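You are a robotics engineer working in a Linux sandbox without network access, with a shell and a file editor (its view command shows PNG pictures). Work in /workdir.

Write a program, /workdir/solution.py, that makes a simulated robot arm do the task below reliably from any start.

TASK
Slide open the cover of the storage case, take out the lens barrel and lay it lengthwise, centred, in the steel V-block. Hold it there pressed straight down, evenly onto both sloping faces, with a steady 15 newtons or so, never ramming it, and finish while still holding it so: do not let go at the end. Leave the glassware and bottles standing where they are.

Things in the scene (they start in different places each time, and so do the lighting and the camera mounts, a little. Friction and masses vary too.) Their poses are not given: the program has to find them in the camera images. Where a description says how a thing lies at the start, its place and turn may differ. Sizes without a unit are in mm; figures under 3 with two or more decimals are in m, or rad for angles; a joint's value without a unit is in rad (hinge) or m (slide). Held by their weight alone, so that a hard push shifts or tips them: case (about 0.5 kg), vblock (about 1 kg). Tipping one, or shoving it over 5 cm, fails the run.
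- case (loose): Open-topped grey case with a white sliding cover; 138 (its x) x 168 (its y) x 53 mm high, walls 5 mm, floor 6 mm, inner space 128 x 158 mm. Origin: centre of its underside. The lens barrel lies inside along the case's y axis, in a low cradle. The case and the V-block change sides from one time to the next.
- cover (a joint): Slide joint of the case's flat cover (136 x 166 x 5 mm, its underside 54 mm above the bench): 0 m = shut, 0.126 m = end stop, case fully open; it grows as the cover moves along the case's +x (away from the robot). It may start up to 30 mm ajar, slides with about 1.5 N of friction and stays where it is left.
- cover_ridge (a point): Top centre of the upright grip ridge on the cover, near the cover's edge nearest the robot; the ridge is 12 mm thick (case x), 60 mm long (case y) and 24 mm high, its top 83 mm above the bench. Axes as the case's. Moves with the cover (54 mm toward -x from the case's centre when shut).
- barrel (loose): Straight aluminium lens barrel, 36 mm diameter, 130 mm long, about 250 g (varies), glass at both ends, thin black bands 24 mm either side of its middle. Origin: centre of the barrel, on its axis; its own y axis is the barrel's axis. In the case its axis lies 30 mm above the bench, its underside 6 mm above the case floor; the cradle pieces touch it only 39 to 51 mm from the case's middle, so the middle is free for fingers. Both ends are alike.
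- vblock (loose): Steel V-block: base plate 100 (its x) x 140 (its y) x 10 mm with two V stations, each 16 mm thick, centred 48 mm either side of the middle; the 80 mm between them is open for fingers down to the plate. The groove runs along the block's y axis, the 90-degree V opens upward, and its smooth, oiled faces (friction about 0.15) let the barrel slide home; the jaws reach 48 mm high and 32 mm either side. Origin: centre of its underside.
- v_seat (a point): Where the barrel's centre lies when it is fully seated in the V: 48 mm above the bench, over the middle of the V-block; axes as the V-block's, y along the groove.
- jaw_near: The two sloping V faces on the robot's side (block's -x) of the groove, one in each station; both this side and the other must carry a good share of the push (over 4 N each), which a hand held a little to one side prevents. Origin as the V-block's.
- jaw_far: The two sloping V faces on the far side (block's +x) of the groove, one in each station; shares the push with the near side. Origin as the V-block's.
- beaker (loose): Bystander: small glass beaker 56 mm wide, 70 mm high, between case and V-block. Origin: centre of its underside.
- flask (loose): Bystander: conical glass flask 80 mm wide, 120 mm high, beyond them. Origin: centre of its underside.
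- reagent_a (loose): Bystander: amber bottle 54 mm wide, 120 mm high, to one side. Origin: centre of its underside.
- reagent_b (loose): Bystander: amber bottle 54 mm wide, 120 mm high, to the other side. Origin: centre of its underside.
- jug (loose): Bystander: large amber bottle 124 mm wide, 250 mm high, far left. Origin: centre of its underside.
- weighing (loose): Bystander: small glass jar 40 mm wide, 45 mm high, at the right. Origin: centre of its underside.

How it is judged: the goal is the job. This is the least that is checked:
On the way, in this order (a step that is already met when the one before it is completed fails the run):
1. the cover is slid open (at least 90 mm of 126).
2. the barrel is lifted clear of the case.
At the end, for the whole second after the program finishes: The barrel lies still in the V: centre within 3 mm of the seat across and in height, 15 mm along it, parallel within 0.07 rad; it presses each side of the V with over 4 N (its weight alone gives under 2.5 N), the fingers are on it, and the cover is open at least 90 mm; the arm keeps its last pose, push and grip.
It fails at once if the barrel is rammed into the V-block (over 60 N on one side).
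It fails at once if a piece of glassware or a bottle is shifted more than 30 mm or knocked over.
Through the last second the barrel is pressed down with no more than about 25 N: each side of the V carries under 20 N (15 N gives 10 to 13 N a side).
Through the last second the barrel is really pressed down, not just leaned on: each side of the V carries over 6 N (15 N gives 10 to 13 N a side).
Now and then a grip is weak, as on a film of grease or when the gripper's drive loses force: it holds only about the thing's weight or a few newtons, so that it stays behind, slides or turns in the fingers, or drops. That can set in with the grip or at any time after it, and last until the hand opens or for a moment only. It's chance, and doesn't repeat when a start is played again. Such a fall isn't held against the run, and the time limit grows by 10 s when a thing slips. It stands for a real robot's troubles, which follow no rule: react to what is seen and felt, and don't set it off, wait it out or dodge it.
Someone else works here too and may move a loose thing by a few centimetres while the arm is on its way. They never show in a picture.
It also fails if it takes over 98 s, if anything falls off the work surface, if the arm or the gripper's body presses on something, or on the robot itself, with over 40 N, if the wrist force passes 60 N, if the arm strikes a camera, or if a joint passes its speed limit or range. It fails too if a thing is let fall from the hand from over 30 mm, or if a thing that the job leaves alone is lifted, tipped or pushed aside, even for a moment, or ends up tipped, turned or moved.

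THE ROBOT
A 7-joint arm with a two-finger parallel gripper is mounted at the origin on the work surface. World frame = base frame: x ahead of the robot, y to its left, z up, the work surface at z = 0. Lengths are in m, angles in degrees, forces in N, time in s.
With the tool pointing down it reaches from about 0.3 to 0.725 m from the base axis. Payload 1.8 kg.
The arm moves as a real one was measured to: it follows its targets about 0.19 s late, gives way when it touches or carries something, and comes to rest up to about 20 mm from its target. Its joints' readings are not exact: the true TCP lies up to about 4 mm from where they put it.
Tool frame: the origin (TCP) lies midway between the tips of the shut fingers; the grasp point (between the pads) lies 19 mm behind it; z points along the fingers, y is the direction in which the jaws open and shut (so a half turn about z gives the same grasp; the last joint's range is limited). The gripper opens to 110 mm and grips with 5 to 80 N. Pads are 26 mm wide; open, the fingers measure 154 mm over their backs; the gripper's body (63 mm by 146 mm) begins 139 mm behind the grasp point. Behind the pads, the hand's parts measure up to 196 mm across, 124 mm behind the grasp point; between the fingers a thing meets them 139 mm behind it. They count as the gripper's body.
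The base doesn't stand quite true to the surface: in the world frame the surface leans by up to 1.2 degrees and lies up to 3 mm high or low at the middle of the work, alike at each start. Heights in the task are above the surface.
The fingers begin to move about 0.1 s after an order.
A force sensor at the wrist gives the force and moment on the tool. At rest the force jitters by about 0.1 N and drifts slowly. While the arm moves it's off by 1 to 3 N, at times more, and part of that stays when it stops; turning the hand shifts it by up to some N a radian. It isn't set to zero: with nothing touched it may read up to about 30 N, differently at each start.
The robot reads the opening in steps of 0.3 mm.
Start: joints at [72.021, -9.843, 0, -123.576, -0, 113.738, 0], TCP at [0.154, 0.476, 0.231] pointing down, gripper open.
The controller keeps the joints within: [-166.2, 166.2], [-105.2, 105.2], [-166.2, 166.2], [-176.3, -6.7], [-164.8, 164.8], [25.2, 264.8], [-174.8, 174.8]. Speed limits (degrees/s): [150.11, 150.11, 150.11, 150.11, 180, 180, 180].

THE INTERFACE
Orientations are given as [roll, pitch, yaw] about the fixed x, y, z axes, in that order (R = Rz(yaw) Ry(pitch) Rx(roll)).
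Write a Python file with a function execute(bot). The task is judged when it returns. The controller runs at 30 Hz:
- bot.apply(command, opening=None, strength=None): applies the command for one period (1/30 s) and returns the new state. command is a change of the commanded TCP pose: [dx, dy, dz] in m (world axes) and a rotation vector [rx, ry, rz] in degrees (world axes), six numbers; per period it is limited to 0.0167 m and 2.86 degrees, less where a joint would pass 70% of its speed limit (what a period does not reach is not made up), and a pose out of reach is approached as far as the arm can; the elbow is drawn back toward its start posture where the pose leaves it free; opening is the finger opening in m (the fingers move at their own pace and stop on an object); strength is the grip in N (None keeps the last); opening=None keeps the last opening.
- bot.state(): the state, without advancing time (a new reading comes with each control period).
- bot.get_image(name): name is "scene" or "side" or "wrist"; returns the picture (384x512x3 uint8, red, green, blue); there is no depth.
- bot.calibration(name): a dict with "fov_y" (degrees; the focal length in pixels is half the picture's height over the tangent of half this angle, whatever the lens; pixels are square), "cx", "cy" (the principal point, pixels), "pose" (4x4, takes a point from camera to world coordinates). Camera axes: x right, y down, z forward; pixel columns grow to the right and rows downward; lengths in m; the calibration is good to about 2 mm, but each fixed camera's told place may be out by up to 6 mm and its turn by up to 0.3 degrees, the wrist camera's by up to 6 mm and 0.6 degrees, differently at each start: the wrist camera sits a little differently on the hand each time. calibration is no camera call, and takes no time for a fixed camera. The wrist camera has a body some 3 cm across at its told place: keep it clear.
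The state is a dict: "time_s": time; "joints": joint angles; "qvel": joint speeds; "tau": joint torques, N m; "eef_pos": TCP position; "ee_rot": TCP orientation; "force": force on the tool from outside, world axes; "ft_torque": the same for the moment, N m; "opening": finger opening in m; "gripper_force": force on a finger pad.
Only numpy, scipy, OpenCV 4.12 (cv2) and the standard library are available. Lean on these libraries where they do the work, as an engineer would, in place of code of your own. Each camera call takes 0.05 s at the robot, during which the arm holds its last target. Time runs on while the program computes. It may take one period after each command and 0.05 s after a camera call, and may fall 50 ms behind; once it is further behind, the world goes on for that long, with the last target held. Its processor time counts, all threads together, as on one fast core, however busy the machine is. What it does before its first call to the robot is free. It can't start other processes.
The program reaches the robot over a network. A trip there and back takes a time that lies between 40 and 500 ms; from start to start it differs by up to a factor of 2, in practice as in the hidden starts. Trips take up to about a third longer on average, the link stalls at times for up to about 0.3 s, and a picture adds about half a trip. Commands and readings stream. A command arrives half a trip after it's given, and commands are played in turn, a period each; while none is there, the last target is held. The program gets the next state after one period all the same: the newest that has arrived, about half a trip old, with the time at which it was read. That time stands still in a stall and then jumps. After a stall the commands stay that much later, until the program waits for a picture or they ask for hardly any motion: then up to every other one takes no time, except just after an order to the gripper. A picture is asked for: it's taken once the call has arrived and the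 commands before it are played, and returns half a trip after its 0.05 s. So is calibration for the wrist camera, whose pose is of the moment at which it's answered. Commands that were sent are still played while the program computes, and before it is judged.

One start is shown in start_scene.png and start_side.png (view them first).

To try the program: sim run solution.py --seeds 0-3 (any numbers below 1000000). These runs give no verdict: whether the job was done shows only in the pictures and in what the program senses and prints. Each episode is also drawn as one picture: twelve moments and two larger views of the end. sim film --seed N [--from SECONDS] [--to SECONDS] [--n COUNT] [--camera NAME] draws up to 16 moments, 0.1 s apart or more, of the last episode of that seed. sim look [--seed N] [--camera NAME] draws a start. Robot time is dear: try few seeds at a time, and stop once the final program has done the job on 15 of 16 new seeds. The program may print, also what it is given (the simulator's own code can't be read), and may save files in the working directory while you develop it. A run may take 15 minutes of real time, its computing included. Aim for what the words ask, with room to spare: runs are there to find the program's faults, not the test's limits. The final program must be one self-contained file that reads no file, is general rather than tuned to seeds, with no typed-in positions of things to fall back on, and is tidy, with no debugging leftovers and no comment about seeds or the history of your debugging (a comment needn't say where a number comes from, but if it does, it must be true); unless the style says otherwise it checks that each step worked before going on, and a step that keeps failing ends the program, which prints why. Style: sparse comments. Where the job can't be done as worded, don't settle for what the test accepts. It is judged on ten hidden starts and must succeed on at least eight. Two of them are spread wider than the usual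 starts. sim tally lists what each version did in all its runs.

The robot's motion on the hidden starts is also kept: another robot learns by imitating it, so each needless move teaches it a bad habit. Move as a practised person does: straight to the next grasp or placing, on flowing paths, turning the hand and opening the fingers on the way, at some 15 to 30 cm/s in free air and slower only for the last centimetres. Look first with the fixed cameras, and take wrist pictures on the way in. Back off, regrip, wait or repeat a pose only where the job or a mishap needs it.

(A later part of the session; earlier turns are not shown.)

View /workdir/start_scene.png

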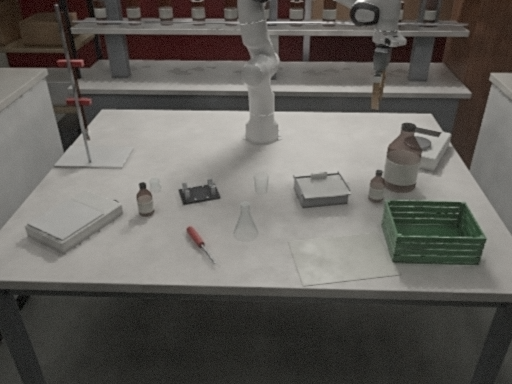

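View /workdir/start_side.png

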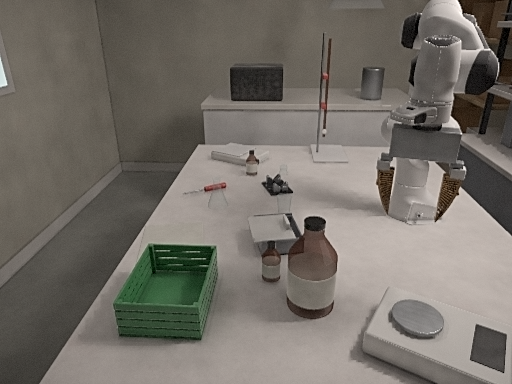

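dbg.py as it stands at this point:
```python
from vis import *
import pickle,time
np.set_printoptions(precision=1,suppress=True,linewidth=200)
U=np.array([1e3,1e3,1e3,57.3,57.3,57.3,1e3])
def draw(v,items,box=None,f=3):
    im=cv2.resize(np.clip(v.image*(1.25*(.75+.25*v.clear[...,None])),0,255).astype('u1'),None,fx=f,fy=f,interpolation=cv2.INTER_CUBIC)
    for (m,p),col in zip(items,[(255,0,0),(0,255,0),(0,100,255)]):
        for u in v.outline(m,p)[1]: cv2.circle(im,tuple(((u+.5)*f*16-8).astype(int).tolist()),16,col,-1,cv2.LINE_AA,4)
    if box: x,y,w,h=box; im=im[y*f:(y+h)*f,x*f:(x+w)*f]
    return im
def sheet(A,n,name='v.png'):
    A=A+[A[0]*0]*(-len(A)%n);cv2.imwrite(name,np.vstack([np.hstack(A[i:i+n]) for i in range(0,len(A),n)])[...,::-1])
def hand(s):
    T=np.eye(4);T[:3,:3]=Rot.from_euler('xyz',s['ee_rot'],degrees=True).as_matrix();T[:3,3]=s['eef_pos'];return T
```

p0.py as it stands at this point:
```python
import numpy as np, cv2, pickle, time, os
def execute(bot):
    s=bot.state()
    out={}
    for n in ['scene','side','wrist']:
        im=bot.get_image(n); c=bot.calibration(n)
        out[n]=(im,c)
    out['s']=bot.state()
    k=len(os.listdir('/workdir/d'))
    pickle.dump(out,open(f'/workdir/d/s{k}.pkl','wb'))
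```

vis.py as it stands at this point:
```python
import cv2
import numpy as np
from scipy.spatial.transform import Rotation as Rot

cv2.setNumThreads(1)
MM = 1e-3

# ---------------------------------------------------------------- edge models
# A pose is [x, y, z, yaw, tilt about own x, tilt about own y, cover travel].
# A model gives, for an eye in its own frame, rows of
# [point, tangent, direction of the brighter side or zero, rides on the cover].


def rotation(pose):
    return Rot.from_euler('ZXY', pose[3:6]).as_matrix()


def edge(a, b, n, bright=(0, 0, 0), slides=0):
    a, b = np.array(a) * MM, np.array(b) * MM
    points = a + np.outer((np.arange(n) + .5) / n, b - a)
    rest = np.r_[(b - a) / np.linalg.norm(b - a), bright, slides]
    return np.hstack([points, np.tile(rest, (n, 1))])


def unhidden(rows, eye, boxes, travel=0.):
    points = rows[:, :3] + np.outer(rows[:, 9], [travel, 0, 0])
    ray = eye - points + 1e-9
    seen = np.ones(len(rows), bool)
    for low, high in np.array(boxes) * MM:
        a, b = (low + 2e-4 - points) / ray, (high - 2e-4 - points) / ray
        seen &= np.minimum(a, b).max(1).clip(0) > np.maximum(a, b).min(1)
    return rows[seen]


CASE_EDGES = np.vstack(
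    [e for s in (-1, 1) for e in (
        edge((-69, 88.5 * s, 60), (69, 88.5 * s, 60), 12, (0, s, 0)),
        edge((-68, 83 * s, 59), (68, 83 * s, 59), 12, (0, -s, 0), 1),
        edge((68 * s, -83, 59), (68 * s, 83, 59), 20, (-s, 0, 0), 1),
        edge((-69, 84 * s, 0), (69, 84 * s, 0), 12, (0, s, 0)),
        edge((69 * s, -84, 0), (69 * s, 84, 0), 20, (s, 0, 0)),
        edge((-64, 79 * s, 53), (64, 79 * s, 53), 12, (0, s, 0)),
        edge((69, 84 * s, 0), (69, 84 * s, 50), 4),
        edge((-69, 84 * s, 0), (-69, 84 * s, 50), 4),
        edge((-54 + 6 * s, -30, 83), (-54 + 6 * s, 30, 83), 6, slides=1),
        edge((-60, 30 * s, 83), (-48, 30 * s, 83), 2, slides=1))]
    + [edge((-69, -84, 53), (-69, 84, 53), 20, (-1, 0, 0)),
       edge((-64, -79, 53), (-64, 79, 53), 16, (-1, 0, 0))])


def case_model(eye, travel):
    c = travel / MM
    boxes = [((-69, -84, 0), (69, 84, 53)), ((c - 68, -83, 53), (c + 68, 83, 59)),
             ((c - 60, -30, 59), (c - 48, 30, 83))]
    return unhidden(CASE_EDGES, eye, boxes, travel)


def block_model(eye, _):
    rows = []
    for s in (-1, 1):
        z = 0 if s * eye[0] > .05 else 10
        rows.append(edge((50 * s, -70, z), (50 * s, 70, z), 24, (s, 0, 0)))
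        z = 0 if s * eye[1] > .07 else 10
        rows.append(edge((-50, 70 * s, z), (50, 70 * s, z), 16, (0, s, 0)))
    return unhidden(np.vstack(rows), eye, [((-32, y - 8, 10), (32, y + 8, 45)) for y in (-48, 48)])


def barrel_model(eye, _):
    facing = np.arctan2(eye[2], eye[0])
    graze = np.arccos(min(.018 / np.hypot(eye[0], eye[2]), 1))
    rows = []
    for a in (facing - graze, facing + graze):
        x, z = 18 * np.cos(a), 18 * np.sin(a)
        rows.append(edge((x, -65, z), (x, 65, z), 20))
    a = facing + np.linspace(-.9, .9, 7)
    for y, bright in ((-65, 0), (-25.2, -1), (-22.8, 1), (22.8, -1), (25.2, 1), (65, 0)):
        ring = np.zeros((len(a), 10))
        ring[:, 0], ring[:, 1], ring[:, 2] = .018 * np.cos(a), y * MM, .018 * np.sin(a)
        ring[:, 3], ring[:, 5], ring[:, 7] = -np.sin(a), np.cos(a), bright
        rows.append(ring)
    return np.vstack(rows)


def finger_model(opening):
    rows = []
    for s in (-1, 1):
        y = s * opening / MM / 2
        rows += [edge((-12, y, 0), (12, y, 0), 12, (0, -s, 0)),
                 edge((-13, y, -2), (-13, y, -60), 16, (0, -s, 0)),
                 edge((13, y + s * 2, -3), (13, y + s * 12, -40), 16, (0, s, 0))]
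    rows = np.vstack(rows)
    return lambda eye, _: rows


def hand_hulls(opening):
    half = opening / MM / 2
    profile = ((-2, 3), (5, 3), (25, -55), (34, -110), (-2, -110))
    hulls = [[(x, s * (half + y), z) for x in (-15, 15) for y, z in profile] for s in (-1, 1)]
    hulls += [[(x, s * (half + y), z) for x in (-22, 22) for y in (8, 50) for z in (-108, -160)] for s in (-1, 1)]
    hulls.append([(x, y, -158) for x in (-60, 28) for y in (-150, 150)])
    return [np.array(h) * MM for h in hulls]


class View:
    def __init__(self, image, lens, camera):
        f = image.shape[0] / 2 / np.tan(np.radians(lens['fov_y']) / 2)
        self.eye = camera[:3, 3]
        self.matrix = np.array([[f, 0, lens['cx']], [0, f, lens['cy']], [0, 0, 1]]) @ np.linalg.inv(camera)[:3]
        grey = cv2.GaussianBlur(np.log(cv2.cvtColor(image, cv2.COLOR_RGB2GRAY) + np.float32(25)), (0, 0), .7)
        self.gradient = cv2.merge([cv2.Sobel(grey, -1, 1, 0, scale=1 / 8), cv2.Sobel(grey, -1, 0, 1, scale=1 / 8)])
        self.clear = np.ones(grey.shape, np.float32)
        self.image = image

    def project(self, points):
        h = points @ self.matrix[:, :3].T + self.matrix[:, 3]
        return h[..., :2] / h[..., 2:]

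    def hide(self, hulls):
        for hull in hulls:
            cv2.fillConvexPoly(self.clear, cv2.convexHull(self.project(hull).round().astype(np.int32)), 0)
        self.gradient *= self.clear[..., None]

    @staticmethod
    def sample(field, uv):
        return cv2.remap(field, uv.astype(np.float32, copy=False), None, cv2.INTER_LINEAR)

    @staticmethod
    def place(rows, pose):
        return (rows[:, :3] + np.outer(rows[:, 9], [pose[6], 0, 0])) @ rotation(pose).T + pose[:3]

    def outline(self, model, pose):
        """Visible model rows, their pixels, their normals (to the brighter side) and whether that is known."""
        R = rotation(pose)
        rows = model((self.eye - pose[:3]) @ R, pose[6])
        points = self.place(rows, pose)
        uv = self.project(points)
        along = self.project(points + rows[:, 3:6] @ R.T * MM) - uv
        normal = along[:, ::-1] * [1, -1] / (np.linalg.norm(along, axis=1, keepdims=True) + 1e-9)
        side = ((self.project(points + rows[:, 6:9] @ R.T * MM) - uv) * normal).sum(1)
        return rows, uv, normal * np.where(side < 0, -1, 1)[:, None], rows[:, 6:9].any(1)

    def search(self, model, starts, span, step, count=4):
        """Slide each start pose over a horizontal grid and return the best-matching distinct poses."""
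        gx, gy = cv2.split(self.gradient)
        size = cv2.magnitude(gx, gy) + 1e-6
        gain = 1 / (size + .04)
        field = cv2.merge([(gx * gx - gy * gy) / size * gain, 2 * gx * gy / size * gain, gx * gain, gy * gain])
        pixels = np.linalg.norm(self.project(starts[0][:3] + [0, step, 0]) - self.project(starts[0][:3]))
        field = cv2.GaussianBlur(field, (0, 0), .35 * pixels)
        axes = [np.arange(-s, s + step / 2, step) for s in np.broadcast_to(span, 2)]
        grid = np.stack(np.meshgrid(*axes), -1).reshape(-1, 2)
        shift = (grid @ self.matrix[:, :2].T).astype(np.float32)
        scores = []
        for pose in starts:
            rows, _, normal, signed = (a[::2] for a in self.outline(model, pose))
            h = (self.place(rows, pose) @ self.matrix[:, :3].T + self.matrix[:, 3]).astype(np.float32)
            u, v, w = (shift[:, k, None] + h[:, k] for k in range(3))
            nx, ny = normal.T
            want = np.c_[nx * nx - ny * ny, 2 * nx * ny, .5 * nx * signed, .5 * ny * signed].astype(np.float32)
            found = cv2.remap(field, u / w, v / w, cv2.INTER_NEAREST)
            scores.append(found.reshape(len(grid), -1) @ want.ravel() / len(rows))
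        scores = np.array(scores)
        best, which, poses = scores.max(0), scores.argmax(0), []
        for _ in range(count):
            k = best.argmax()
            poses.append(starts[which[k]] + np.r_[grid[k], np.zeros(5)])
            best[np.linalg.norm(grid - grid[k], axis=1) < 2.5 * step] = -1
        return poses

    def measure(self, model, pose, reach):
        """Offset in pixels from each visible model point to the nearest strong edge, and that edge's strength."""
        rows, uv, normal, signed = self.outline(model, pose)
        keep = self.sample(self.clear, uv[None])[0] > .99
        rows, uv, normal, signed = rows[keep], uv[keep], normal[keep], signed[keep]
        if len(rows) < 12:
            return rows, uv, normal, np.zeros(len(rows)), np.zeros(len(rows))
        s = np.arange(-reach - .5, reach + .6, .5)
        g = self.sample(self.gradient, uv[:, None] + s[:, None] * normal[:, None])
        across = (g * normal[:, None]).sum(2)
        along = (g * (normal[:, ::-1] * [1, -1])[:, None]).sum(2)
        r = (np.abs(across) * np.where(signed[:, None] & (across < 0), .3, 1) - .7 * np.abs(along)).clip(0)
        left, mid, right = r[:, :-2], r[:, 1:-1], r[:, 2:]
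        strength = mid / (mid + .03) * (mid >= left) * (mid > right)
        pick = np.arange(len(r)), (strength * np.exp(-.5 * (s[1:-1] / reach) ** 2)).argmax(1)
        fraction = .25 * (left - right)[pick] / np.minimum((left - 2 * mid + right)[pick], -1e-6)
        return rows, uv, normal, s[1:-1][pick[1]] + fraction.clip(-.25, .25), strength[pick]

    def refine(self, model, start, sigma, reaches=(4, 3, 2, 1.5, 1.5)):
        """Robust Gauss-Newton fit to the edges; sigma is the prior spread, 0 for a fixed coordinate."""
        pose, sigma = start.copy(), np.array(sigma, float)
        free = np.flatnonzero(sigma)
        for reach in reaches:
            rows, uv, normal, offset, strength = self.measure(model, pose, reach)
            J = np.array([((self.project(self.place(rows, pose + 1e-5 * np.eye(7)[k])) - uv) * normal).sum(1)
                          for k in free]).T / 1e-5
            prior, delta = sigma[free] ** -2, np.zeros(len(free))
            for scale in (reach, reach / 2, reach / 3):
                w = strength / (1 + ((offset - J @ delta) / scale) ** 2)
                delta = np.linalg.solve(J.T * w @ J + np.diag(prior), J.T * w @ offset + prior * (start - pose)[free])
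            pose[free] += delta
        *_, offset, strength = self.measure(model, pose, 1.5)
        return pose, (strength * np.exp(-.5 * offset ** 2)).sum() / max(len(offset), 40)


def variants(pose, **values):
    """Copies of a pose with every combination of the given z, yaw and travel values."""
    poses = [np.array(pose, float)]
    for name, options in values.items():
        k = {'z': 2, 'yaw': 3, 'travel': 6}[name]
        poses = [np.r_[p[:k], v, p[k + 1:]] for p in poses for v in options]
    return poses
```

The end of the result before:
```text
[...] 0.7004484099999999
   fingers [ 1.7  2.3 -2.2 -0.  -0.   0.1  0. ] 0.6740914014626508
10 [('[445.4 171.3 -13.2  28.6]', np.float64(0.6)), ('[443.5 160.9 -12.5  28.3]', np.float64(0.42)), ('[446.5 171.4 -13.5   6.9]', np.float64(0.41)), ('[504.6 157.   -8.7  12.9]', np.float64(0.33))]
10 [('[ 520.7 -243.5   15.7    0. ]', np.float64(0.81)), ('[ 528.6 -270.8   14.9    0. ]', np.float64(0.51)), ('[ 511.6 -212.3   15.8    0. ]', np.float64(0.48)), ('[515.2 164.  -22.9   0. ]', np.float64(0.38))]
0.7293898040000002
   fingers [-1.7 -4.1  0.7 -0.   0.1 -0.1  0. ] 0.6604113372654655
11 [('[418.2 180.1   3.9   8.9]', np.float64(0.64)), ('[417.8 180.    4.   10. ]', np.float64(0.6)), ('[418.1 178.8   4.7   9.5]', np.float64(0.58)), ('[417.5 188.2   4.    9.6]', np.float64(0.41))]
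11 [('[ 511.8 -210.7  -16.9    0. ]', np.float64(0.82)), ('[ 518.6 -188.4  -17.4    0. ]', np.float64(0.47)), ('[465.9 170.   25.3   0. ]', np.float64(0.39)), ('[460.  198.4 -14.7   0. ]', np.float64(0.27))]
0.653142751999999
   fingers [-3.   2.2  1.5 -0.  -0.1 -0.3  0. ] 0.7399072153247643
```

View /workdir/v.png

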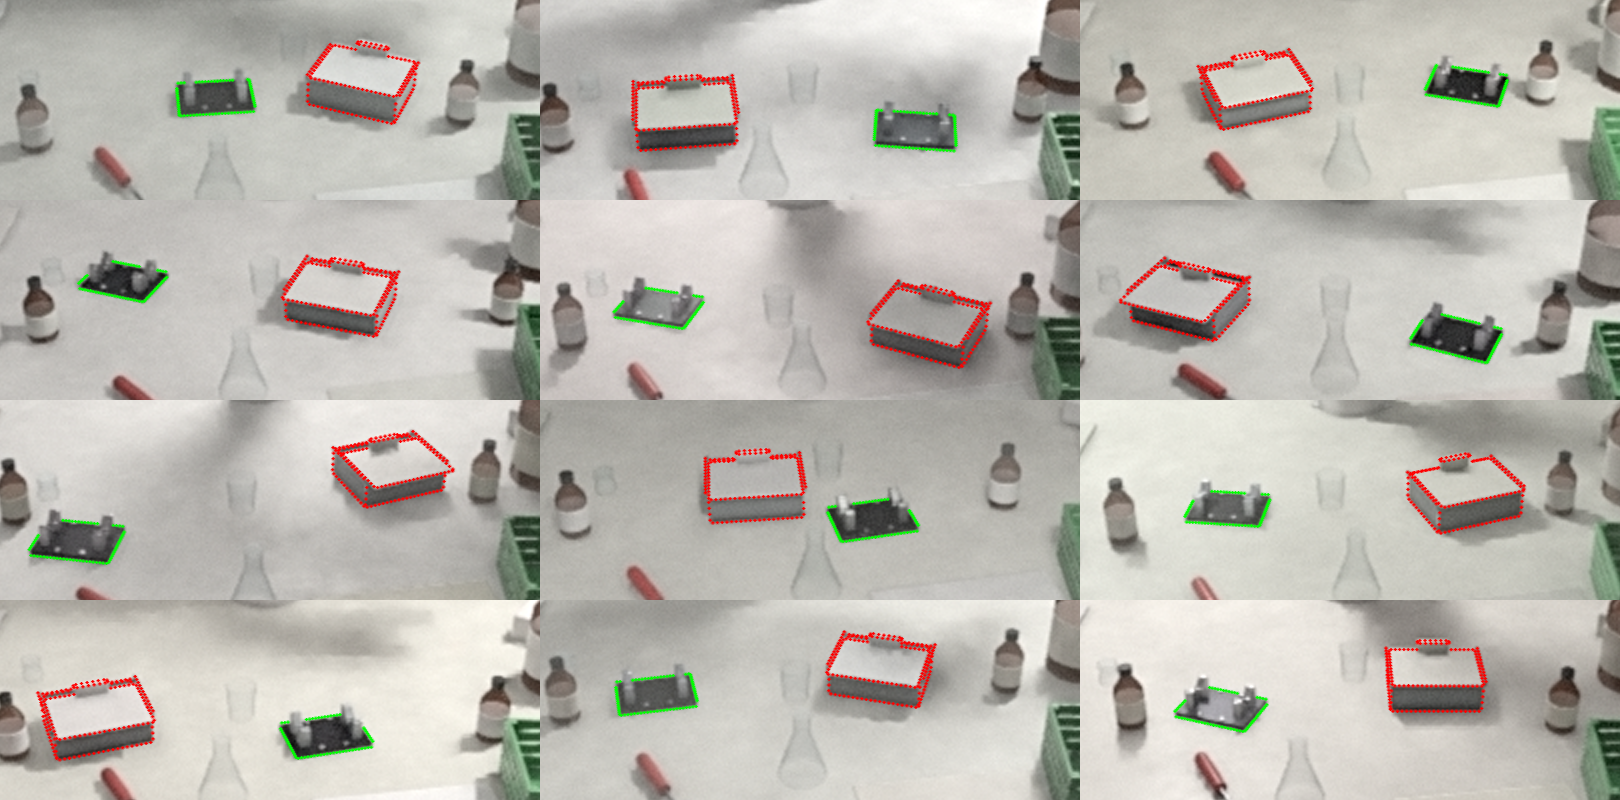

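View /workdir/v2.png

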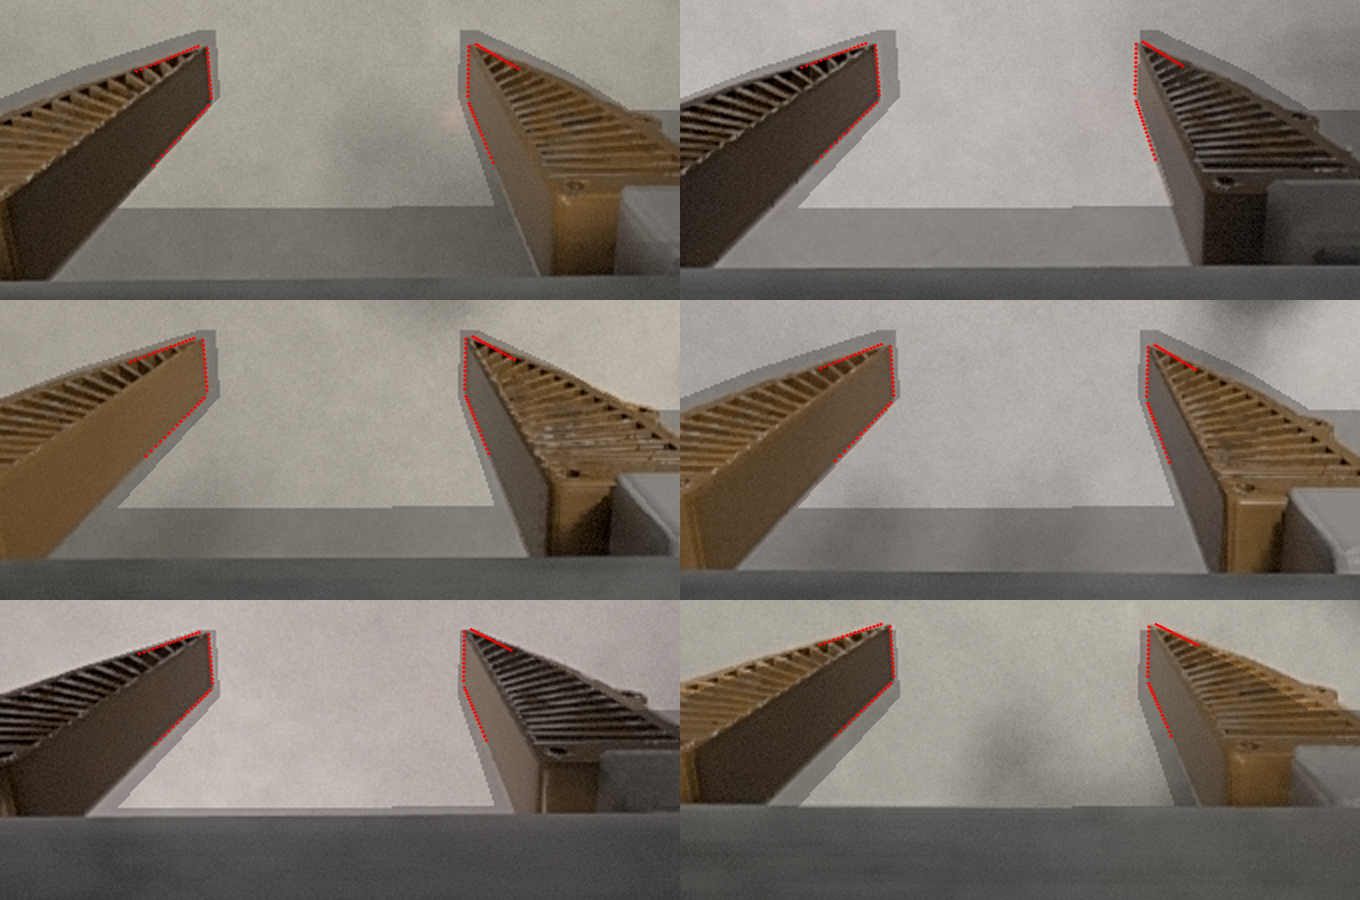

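```bash
cd /workdir; sed -i 's/edge((13, y + s \* 2, -3), (13, y + s \* 12, -40), 16/edge((13, y + s * 2.5, -3), (13, y + s * 15, -40), 16/; s/for x in (-60, 28) for y/for x in (-60, 22) for y/; s/(25, -55), (34, -110)/(29, -55), (36, -110)/' vis.py
cat > t6.py <<'E'
from dbg import *
B=[];PP=[]
for k in range(12):
    o=pickle.load(open(f'd/s{k}.pkl','rb'))
    im,c=o['wrist'];H=np.linalg.inv(hand(o['s']))@c['pose'];v=View(np.repeat(im[...,2:],3,2),c,H);m=finger_model(o['s']['opening'])
    p=v.search(m,[np.zeros(7)],.012,.0015,1)[0]
    p,s=v.refine(m,p,[.005,.005,.005,.01,.01,.01,0],(4,3,2,1.5,1.5));print('   fingers',p*U,s,[x.mean().round(1) for x in np.split(v.measure(m,p,2)[3],[12,28,44,56,72])]);PP.append(p)
    if k==0:
        T=np.eye(4);T[:3,:3]=rotation(p);T[:3,3]=p[:3];H0=np.linalg.inv(T)@H;c0=c
    v=View(o['scene'][0],o['scene'][1],o['scene'][1]['pose']);w=View(o['side'][0],o['side'][1],o['side'][1]['pose'])
    for m,tr,sg in ((case_model,.012,.015),(block_model,0,0)):
        P=v.search(m,variants([.52,0,0,0,0,0,tr],yaw=np.radians(np.arange(-42,43,7))),(.22,.44),.008,4)
        p,s=max([v.refine(m,p,[.02,.02,0,.2,0,0,sg],(3,2,1.5)) for p in P],key=lambda a:a[1])
        q,s2=max([w.refine(m,q,[.02,.02,0,.05,0,0,sg],(3,2,1.5)) for q in w.search(m,[p],(.045,.03),.004,2)],key=lambda a:a[1])
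        print(k,(p*U)[[0,1,3,6]],((q-p)*U)[[0,1,3,6]],round(s2,2))
print(np.mean(PP,0)*U,np.std(PP,0)*U)
log,pics=pickle.load(open('e2.pkl','rb'))
A=[]
for i,(im,s,_) in enumerate(pics):
    v=View(im,c0,hand(s)@H0);T=hand(s);v.hide([h@T[:3,:3].T+T[:3,3] for h in hand_hulls(s['opening'])]);it=[]
    t=time.process_time()
    if i<4:
        P=v.search(case_model,variants([.45,.2,0,0,0,0,0],yaw=np.radians([-26,-20,-14]),travel=[0,.01,.02,.03] if i==0 else [.09,.1,.11,.12]),.06,.005,2)
        p,sc=max([v.refine(case_model,p,[.02,.02,.004,.2,.01,.01,.02]) for p in P],key=lambda a:a[1]);print(i,'case',p*U,sc);it.append((case_model,p))
    else:
        P=v.search(block_model,variants([.48,-.07,0,0,0,0,0],yaw=np.radians([4,10,16])),.06,.005,2)
        p,sc=max([v.refine(block_model,p,[.02,.02,.004,.2,.01,.01,0]) for p in P],key=lambda a:a[1]);print(i,'block',p*U,sc);it.append((block_model,p))
    if i>0:
        st=np.r_[p[:2],.03,p[3],0,0,0] if i<4 else np.r_[s['eef_pos']+[0,0,.015],p[3],0,0,0]
        P=v.search(barrel_model,[st],.02,.002,2)
        p,sc=max([v.refine(barrel_model,p,[.02,.02,.006,.1,.03,0,0]) for p in P],key=lambda a:a[1]);print(i,'barrel',p*U,sc,(p[:3]-T[:3,3])@T[:3,:3]*1e3);it.append((barrel_model,p))
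    print(time.process_time()-t)
    A.append(draw(v,it,(130,80,260,260),2))
sheet(A,3)
E
python3 t6.py
```

View /workdir/v.png

```text
   fingers [-2.4  1.  -3.2 -0.2  0.4 -0.3  0. ] 0.7787480261523663 [np.float64(0.0), np.float64(-0.1), np.float64(-0.3), np.float64(0.1), np.float64(-0.1), np.float64(0.0)]
0 [437.2 206.2 -20.1   2.3] [20.5 -1.8 -0.2 -0.4] 0.57
0 [468.3 -70.7   9.9   0. ] [21.5  5.5 -0.4  0. ] 0.77
   fingers [-1.4 -4.4 -2.3 -0.3  0.1 -0.3  0. ] 0.7723059154679649 [np.float64(0.0), np.float64(-0.2), np.float64(-0.4), np.float64(0.1), np.float64(-0.1), np.float64(0.0)]
1 [ 576.8 -175.2   10.    29. ] [-10.2   2.2   0.4  -7.1] 0.62
1 [579.2 229.4  -4.3   0. ] [-5.4 -4.7  0.6  0. ] 0.75
   fingers [ 1.2 -0.5 -3.9 -0.2  0.1 -0.3  0. ] 0.7702466681706486 [np.float64(0.0), np.float64(-0.2), np.float64(-0.4), np.float64(-0.1), np.float64(0.0), np.float64(-0.0)]
2 [ 511.1 -161.2   23.8   23.7] [ -7.6 -12.3   0.6  -1.7] 0.61
2 [442.4 235.1 -14.8   0. ] [  6.8 -10.3   0.9   0. ] 0.52
   fingers [-3.   1.  -0.3  0.2 -0.3 -0.3  0. ] 0.7857196245091861 [np.float64(0.1), np.float64(-0.2), np.float64(-0.3), np.float64(-0.0), np.float64(-0.0), np.float64(-0.1)]
3 [520.5 149.1 -18.1  26.4] [10.5  0.9 -0.4 -8.3] 0.58
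3 [ 437.6 -269.9  -19.     0. ] [ 6.9  7.9 -1.7  0. ] 0.85
   fingers [ 2.4 -0.3  2.8 -0.4  0.1 -0.4  0. ] 0.7835351848946183 [np.float64(0.0), np.float64(-0.1), np.float64(-0.3), np.float64(0.2), np.float64(-0.1), np.float64(0.1)]
4 [555.5 262.9 -24.4  28.2] [19.8  2.7 -0.1 -7.4] 0.53
4 [ 481.  -240.1  -14.4    0. ] [15.5 12.6  0.   0. ] 0.83
   fingers [ 5.6  1.2  0.9  0.1 -0.  -0.4  0. ] 0.7992635664834363 [np.float64(0.1), np.float64(-0.3), np.float64(-0.3), np.float64(0.0), np.float64(-0.1), np.float64(-0.1)]
5 [ 532.3 -270.5  -18.1   33.7] [ 6.5 14.2 -0.6 -8.9] 0.63
5 [577.  213.  -19.6   0. ] [12.2  2.2 -0.9  0. ] 0.72
   fingers [ 0.4  1.5 -6.4 -0.1  0.3 -0.5  0. ] 0.7954495369897164 [np.float64(-0.0), np.float64(-0.2), np.float64(-0.3), np.float64(0.2), np.float64(-0.4), np.float64(-0.2)]
6 [392.4 261.3  25.   30.3] [-0.7 -2.7  0.1 -1.2] 0.51
6 [ 631.2 -294.1   -7.1    0. ] [-7.8 -1.6 -0.6  0. ] 0.86
   fingers [ 0.4 -1.8 -2.5 -0.5 -0.2 -0.4  0. ] 0.7808714153422969 [np.float64(0.1), np.float64(-0.2), np.float64(-0.5), np.float64(-0.1), np.float64(0.1), np.float64(0.1)]
7 [474.3 -83.3   6.7  18.5] [12.2 -7.3  0.1 -2.1] 0.55
7 [546.4 130.7  14.4   0. ] [ 17.5 -11.7   1.    0. ] 0.83
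   fingers [-0.4 -1.9 -2.6  0.2 -0.3 -0.3  0. ] 0.8304572504194511 [np.float64(0.1), np.float64(-0.2), np.float64(-0.2), np.float64(-0.0), np.float64(-0.1), np.float64(0.0)]
8 [461.5 228.4  23.2   9.4] [-14.3 -15.2  -0.2  -3.4] 0.51
8 [ 487.4 -214.7   -4.9    0. ] [-15.6 -18.2  -0.8   0. ] 0.87
   fingers [ 1.4  2.3 -2.6 -0.  -0.1 -0.   0. ] 0.7579540188335432 [np.float64(0.0), np.float64(-0.1), np.float64(-0.2), np.float64(-0.1), np.float64(0.1), np.float64(0.3)]
9 [ 582.3 -265.6   23.3   29.2] [ 2.4 30.1 -0.2 -3.3] 0.61
9 [577.8 142.2  18.4   0. ] [10.1 10.4  1.2  0. ] 0.83
   fingers [-2.  -4.1  0.5 -0.1  0.  -0.3  0. ] 0.7561992171926352 [np.float64(0.1), np.float64(-0.2), np.float64(-0.3), np.float64(-0.0), np.float64(-0.1), np.float64(-0.0)]
10 [445.4 171.3 -13.2  28.6] [-2.5 -1.6  0.2 -6.9] 0.53
10 [ 520.7 -243.5   15.7    0. ] [-6.5  7.2  0.3  0. ] 0.82
   fingers [-3.4  2.2  1.1  0.1 -0.2 -0.4  0. ] 0.794054017659493 [np.float64(0.1), np.float64(-0.3), np.float64(-0.3), np.float64(0.1), np.float64(-0.1), np.float64(-0.0)]
11 [418.2 180.1   3.9   8.9] [14.7 -4.  -0.8  1.1] 0.6
11 [ 511.8 -210.7  -16.9    0. ] [14.3  0.1  0.1  0. ] 0.85
[-0.1 -0.3 -1.5 -0.1 -0.  -0.3  0. ] [2.5 2.2 2.5 0.2 0.2 0.1 0. ]
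0 case [464.9 199.1  -0.9 -20.4   0.1  -0.7   0.5] 0.7103728715024167
0.1115349400000003
1 case [481.6 189.9   0.3 -19.8   0.1  -0.   95.5] 0.7136771569972333
1 barrel [480.  197.2  33.7 -19.8   1.6   0.    0. ] 0.8385147164042384 [ 3.9 -2.1 35.7]
0.1360596110000003
2 case [495.3 184.9   0.9 -19.8   0.4  -0.   87.6] 0.6174036560483463
2 barrel [477.3 196.1  33.1 -19.7   1.3   0.    0. ] 0.8265260657856338 [  0.6  10.6 -16.3]
0.05518765100000067
3 case [465.4 195.4   0.9 -19.8   0.3   0.  107.9] 0.714411196995217
3 barrel [467.4 199.5  32.7 -19.8   1.1   0.    0. ] 0.7774027020182208 [  0.4   0.1 -16.1]
0.04937172600000039
4 block [494.7 -75.3  -1.4  10.1  -0.   -0.    0. ] 0.8454271709862066
4 barrel [482.8 -72.6  78.3  11.    0.8   0.    0. ] 0.7800946478747799 [  0.3   0.2 -15.6]
0.03990433899999957
5 block [494.7 -75.2  -1.2  11.1  -0.   -0.    0. ] 0.8800821315790165
5 barrel [494.4 -72.3  49.4  10.7   1.3   0.    0. ] 0.8048557801662983 [  0.9   0.2 -17. ]
0.038488161000000076
```

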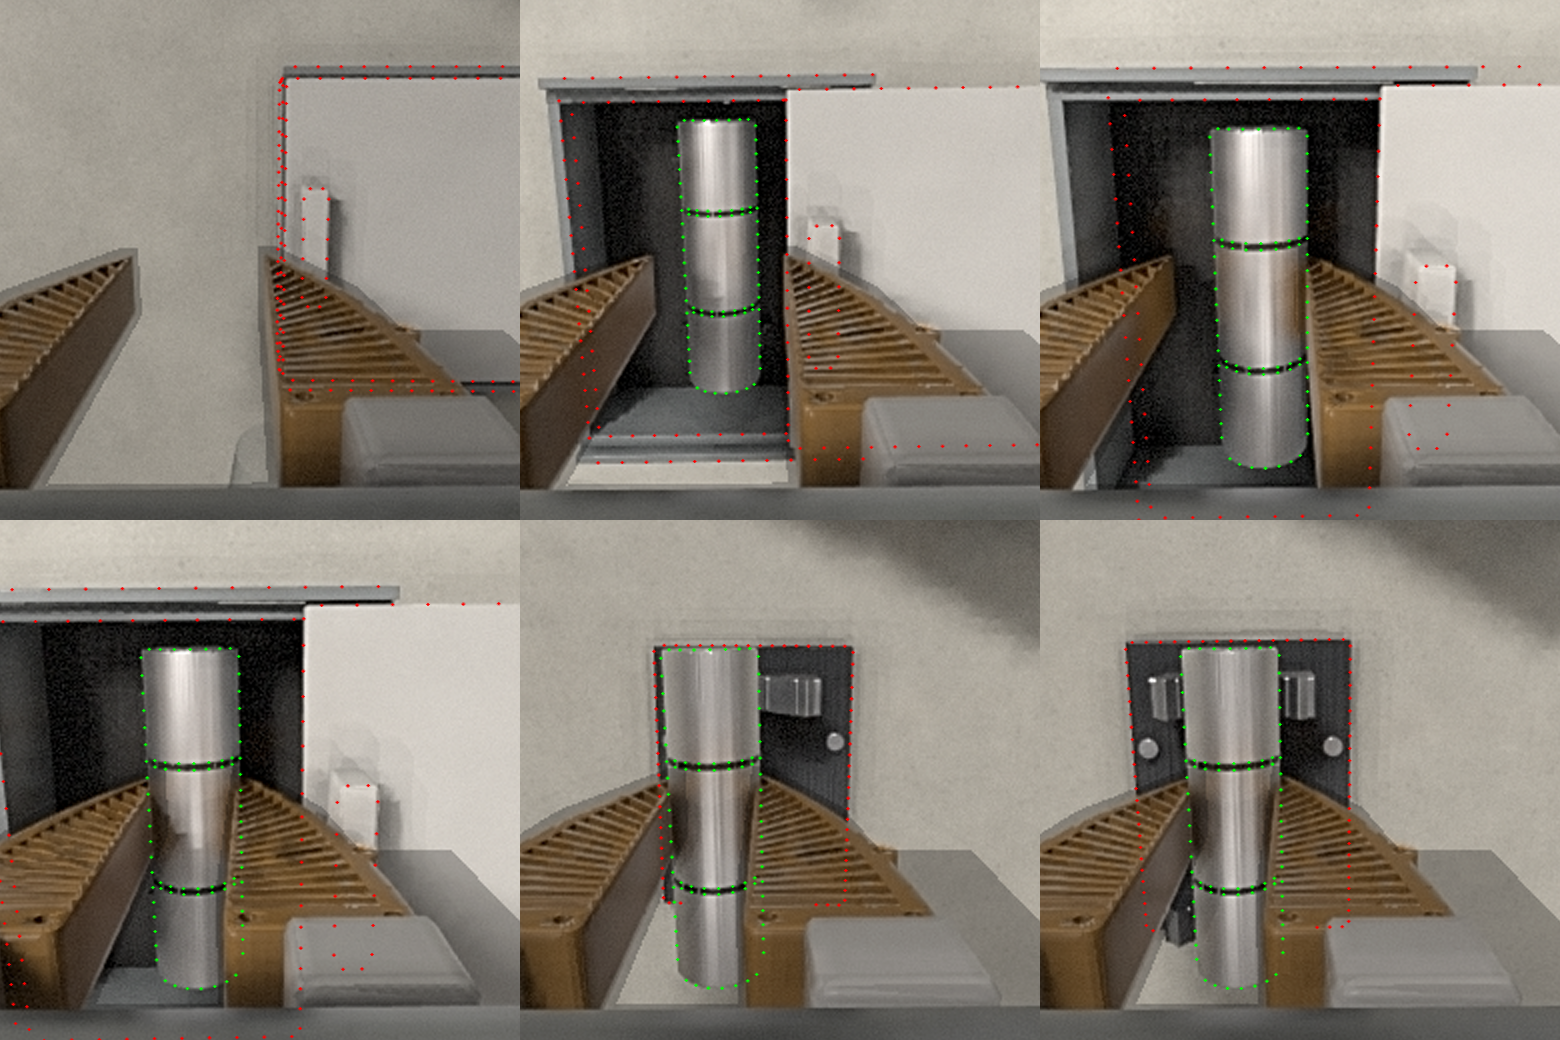

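```bash
cd /workdir; sim film --seed 0 --from 2.6 --to 5.6 --n 16 --camera wrist; python3 -c "
import pickle,numpy as np
np.set_printoptions(precision=2,suppress=True,linewidth=200)
log,pics=pickle.load(open('e2.pkl','rb'))
for c,s,p,r,t in log[78:135]: print('%.2f'%s['time_s'],(s['eef_pos'][:2]-[.4649,.1991])@[.937,-.348]*1e3//.1/10,s['eef_pos'][2].round(4),s['force']-log[0][1]['force'],(s['ft_torque']-log[0][1]['ft_torque'])/.335,round(s['gripper_force'],2))
"
```

```text
picture: /workdir/pics/part_0_0.png
2.83 -107.2 0.0867 [-0.29  0.51  0.01] [-0.04  0.11  0.  ] 0.0
2.86 -107.1 0.0827 [-0.2  -0.3  -0.22] [-0.06  0.13  0.03] 0.0
2.89 -106.8 0.079 [-0.36 -0.61 -0.3 ] [-0.05  0.25 -0.03] 0.0
2.92 -106.1 0.0758 [ 0.01 -0.17 -1.34] [-0.16  0.43  0.05] 0.0
2.96 -104.9 0.0733 [-0.71  0.16 -0.85] [-0.16  0.43  0.03] 0.0
2.99 -103.2 0.0715 [-0.5  -0.44 -0.98] [-0.04  0.26  0.01] 0.0
3.02 -101.3 0.0705 [-0.4  -0.32 -0.17] [-0.01  0.19  0.03] 0.0
3.06 -99.2 0.0699 [-1.99  0.59  1.28] [ 0.11  2.57 -0.12] 1.61
3.08 -98.0 0.0698 [-1.86  0.67  1.65] [-0.13  2.13 -0.05] 1.43
3.12 -96.2 0.07 [-1.4   0.28 -0.41] [-0.06  1.74 -0.02] 0.75
3.16 -94.0 0.0704 [-1.86  0.34 -0.46] [0.22 1.7  0.02] 0.74
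3.19 -92.2 0.0708 [-1.74  0.1   0.17] [0.23 1.74 0.02] 0.74
3.22 -90.8 0.0712 [-1.88 -0.02  0.31] [ 0.26  1.78 -0.01] 0.74
3.25 -88.9 0.0716 [-1.61  0.38  0.34] [0.3  1.72 0.02] 0.74
3.27 -87.4 0.0718 [-1.54  0.56  0.42] [0.31 1.76 0.03] 0.74
3.32 -84.9 0.0722 [-1.26 -0.15  0.17] [0.4  1.72 0.01] 0.75
3.35 -82.9 0.0724 [-1.94  0.08  0.36] [0.35 1.72 0.03] 0.75
3.38 -80.8 0.0725 [-1.93  0.59 -0.1 ] [0.46 1.79 0.03] 0.76
3.42 -78.1 0.0726 [-2.18  0.81  0.55] [0.51 1.79 0.04] 0.77
3.46 -75.8 0.0725 [-1.9   1.05  0.59] [0.59 1.75 0.02] 0.81
3.49 -73.4 0.0724 [-1.88  1.41  0.44] [0.57 1.79 0.01] 0.93
3.52 -70.7 0.0723 [-1.55  1.07  0.7 ] [0.59 1.7  0.05] 1.06
3.55 -68.7 0.0723 [-1.59  0.72  0.67] [0.79 1.65 0.06] 1.12
3.59 -65.1 0.0722 [-1.86  1.7   1.24] [1.12 1.47 0.13] 1.1
3.62 -62.3 0.0722 [-1.89  1.19  0.4 ] [1.11 1.41 0.13] 1.07
3.66 -59.5 0.0722 [-1.94  1.29  0.95] [1.14 1.41 0.15] 1.11
3.69 -56.6 0.0722 [-1.71  1.05  1.7 ] [1.06 1.47 0.13] 1.17
3.73 -53.6 0.0722 [-2.19  1.3   1.6 ] [1.05 1.42 0.07] 1.16
3.76 -50.5 0.0722 [-1.29  1.27  1.85] [1.06 1.47 0.11] 1.14
3.78 -48.1 0.0722 [-1.5   1.01  2.01] [1.02 1.47 0.09] 1.14
3.83 -44.1 0.0722 [-0.86  1.08  1.79] [0.96 1.46 0.13] 1.18
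3.86 -40.8 0.0721 [-1.42  1.28  1.61] [0.98 1.44 0.1 ] 1.21
3.89 -37.5 0.0721 [-1.31  1.3   1.16] [1.   1.43 0.08] 1.22
3.92 -35.0 0.0721 [-1.33  1.39  1.03] [1.03 1.45 0.1 ] 1.21
3.93 -33.4 0.0721 [-2.07  1.68  1.11] [0.99 1.45 0.11] 1.21
3.98 -29.2 0.0721 [-1.83  1.15  1.58] [1.03 1.41 0.1 ] 1.22
4.02 -25.1 0.072 [-1.86  1.93  2.08] [1.01 1.43 0.07] 1.24
4.05 -21.8 0.072 [-1.44  1.27  1.87] [1.03 1.46 0.08] 1.25
4.08 -18.5 0.072 [-1.36  0.63  1.87] [0.98 1.43 0.1 ] 1.25
4.12 -15.3 0.072 [-1.23  0.71  1.91] [1.03 1.45 0.09] 1.26
4.15 -12.0 0.0719 [-1.36  0.75  1.55] [1.09 1.43 0.08] 1.26
4.19 -8.0 0.0719 [-1.12  0.68  1.9 ] [1.08 1.41 0.07] 1.27
4.22 -4.7 0.0719 [-1.29  0.66  2.1 ] [1.04 1.38 0.09] 1.27
4.26 -1.6 0.0719 [-1.2   0.67  2.45] [1.02 1.33 0.06] 1.28
4.28 0.7 0.0718 [-1.35  1.19  2.1 ] [0.98 1.31 0.05] 1.3
4.33 4.4 0.0718 [-1.69  1.16  2.24] [0.91 1.27 0.09] 1.35
4.36 7.2 0.0717 [-1.36  0.88  1.91] [0.86 1.19 0.1 ] 1.38
4.39 9.7 0.0717 [-1.61  1.29  2.41] [0.71 1.1  0.05] 1.41
4.41 10.8 0.0716 [-1.56  1.3   2.76] [0.65 1.07 0.05] 1.42
4.46 13.7 0.0715 [-0.58  0.91  2.18] [0.52 1.03 0.06] 1.34
4.49 15.2 0.0714 [-0.87  0.9   2.44] [ 0.43  1.01 -0.  ] 1.31
4.51 15.8 0.0713 [-0.8   0.5   2.35] [0.38 1.04 0.02] 1.3
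4.79 16.8 0.0692 [-1.03  0.3   1.33] [ 0.15  0.78 -0.  ] 0.79
4.81 16.7 0.0691 [-1.04  0.21  1.49] [0.17 0.69 0.03] 0.89
4.86 16.7 0.0689 [-1.21  0.13  2.27] [-0.05  0.87  0.01] 1.36
4.89 16.8 0.0689 [-1.47  0.12  2.43] [-0.11  1.26 -0.03] 1.47
4.92 16.7 0.0689 [-1.46  0.26  2.21] [ 0.07  1.24 -0.03] 1.39
```

View /workdir/pics/part_0_0.png

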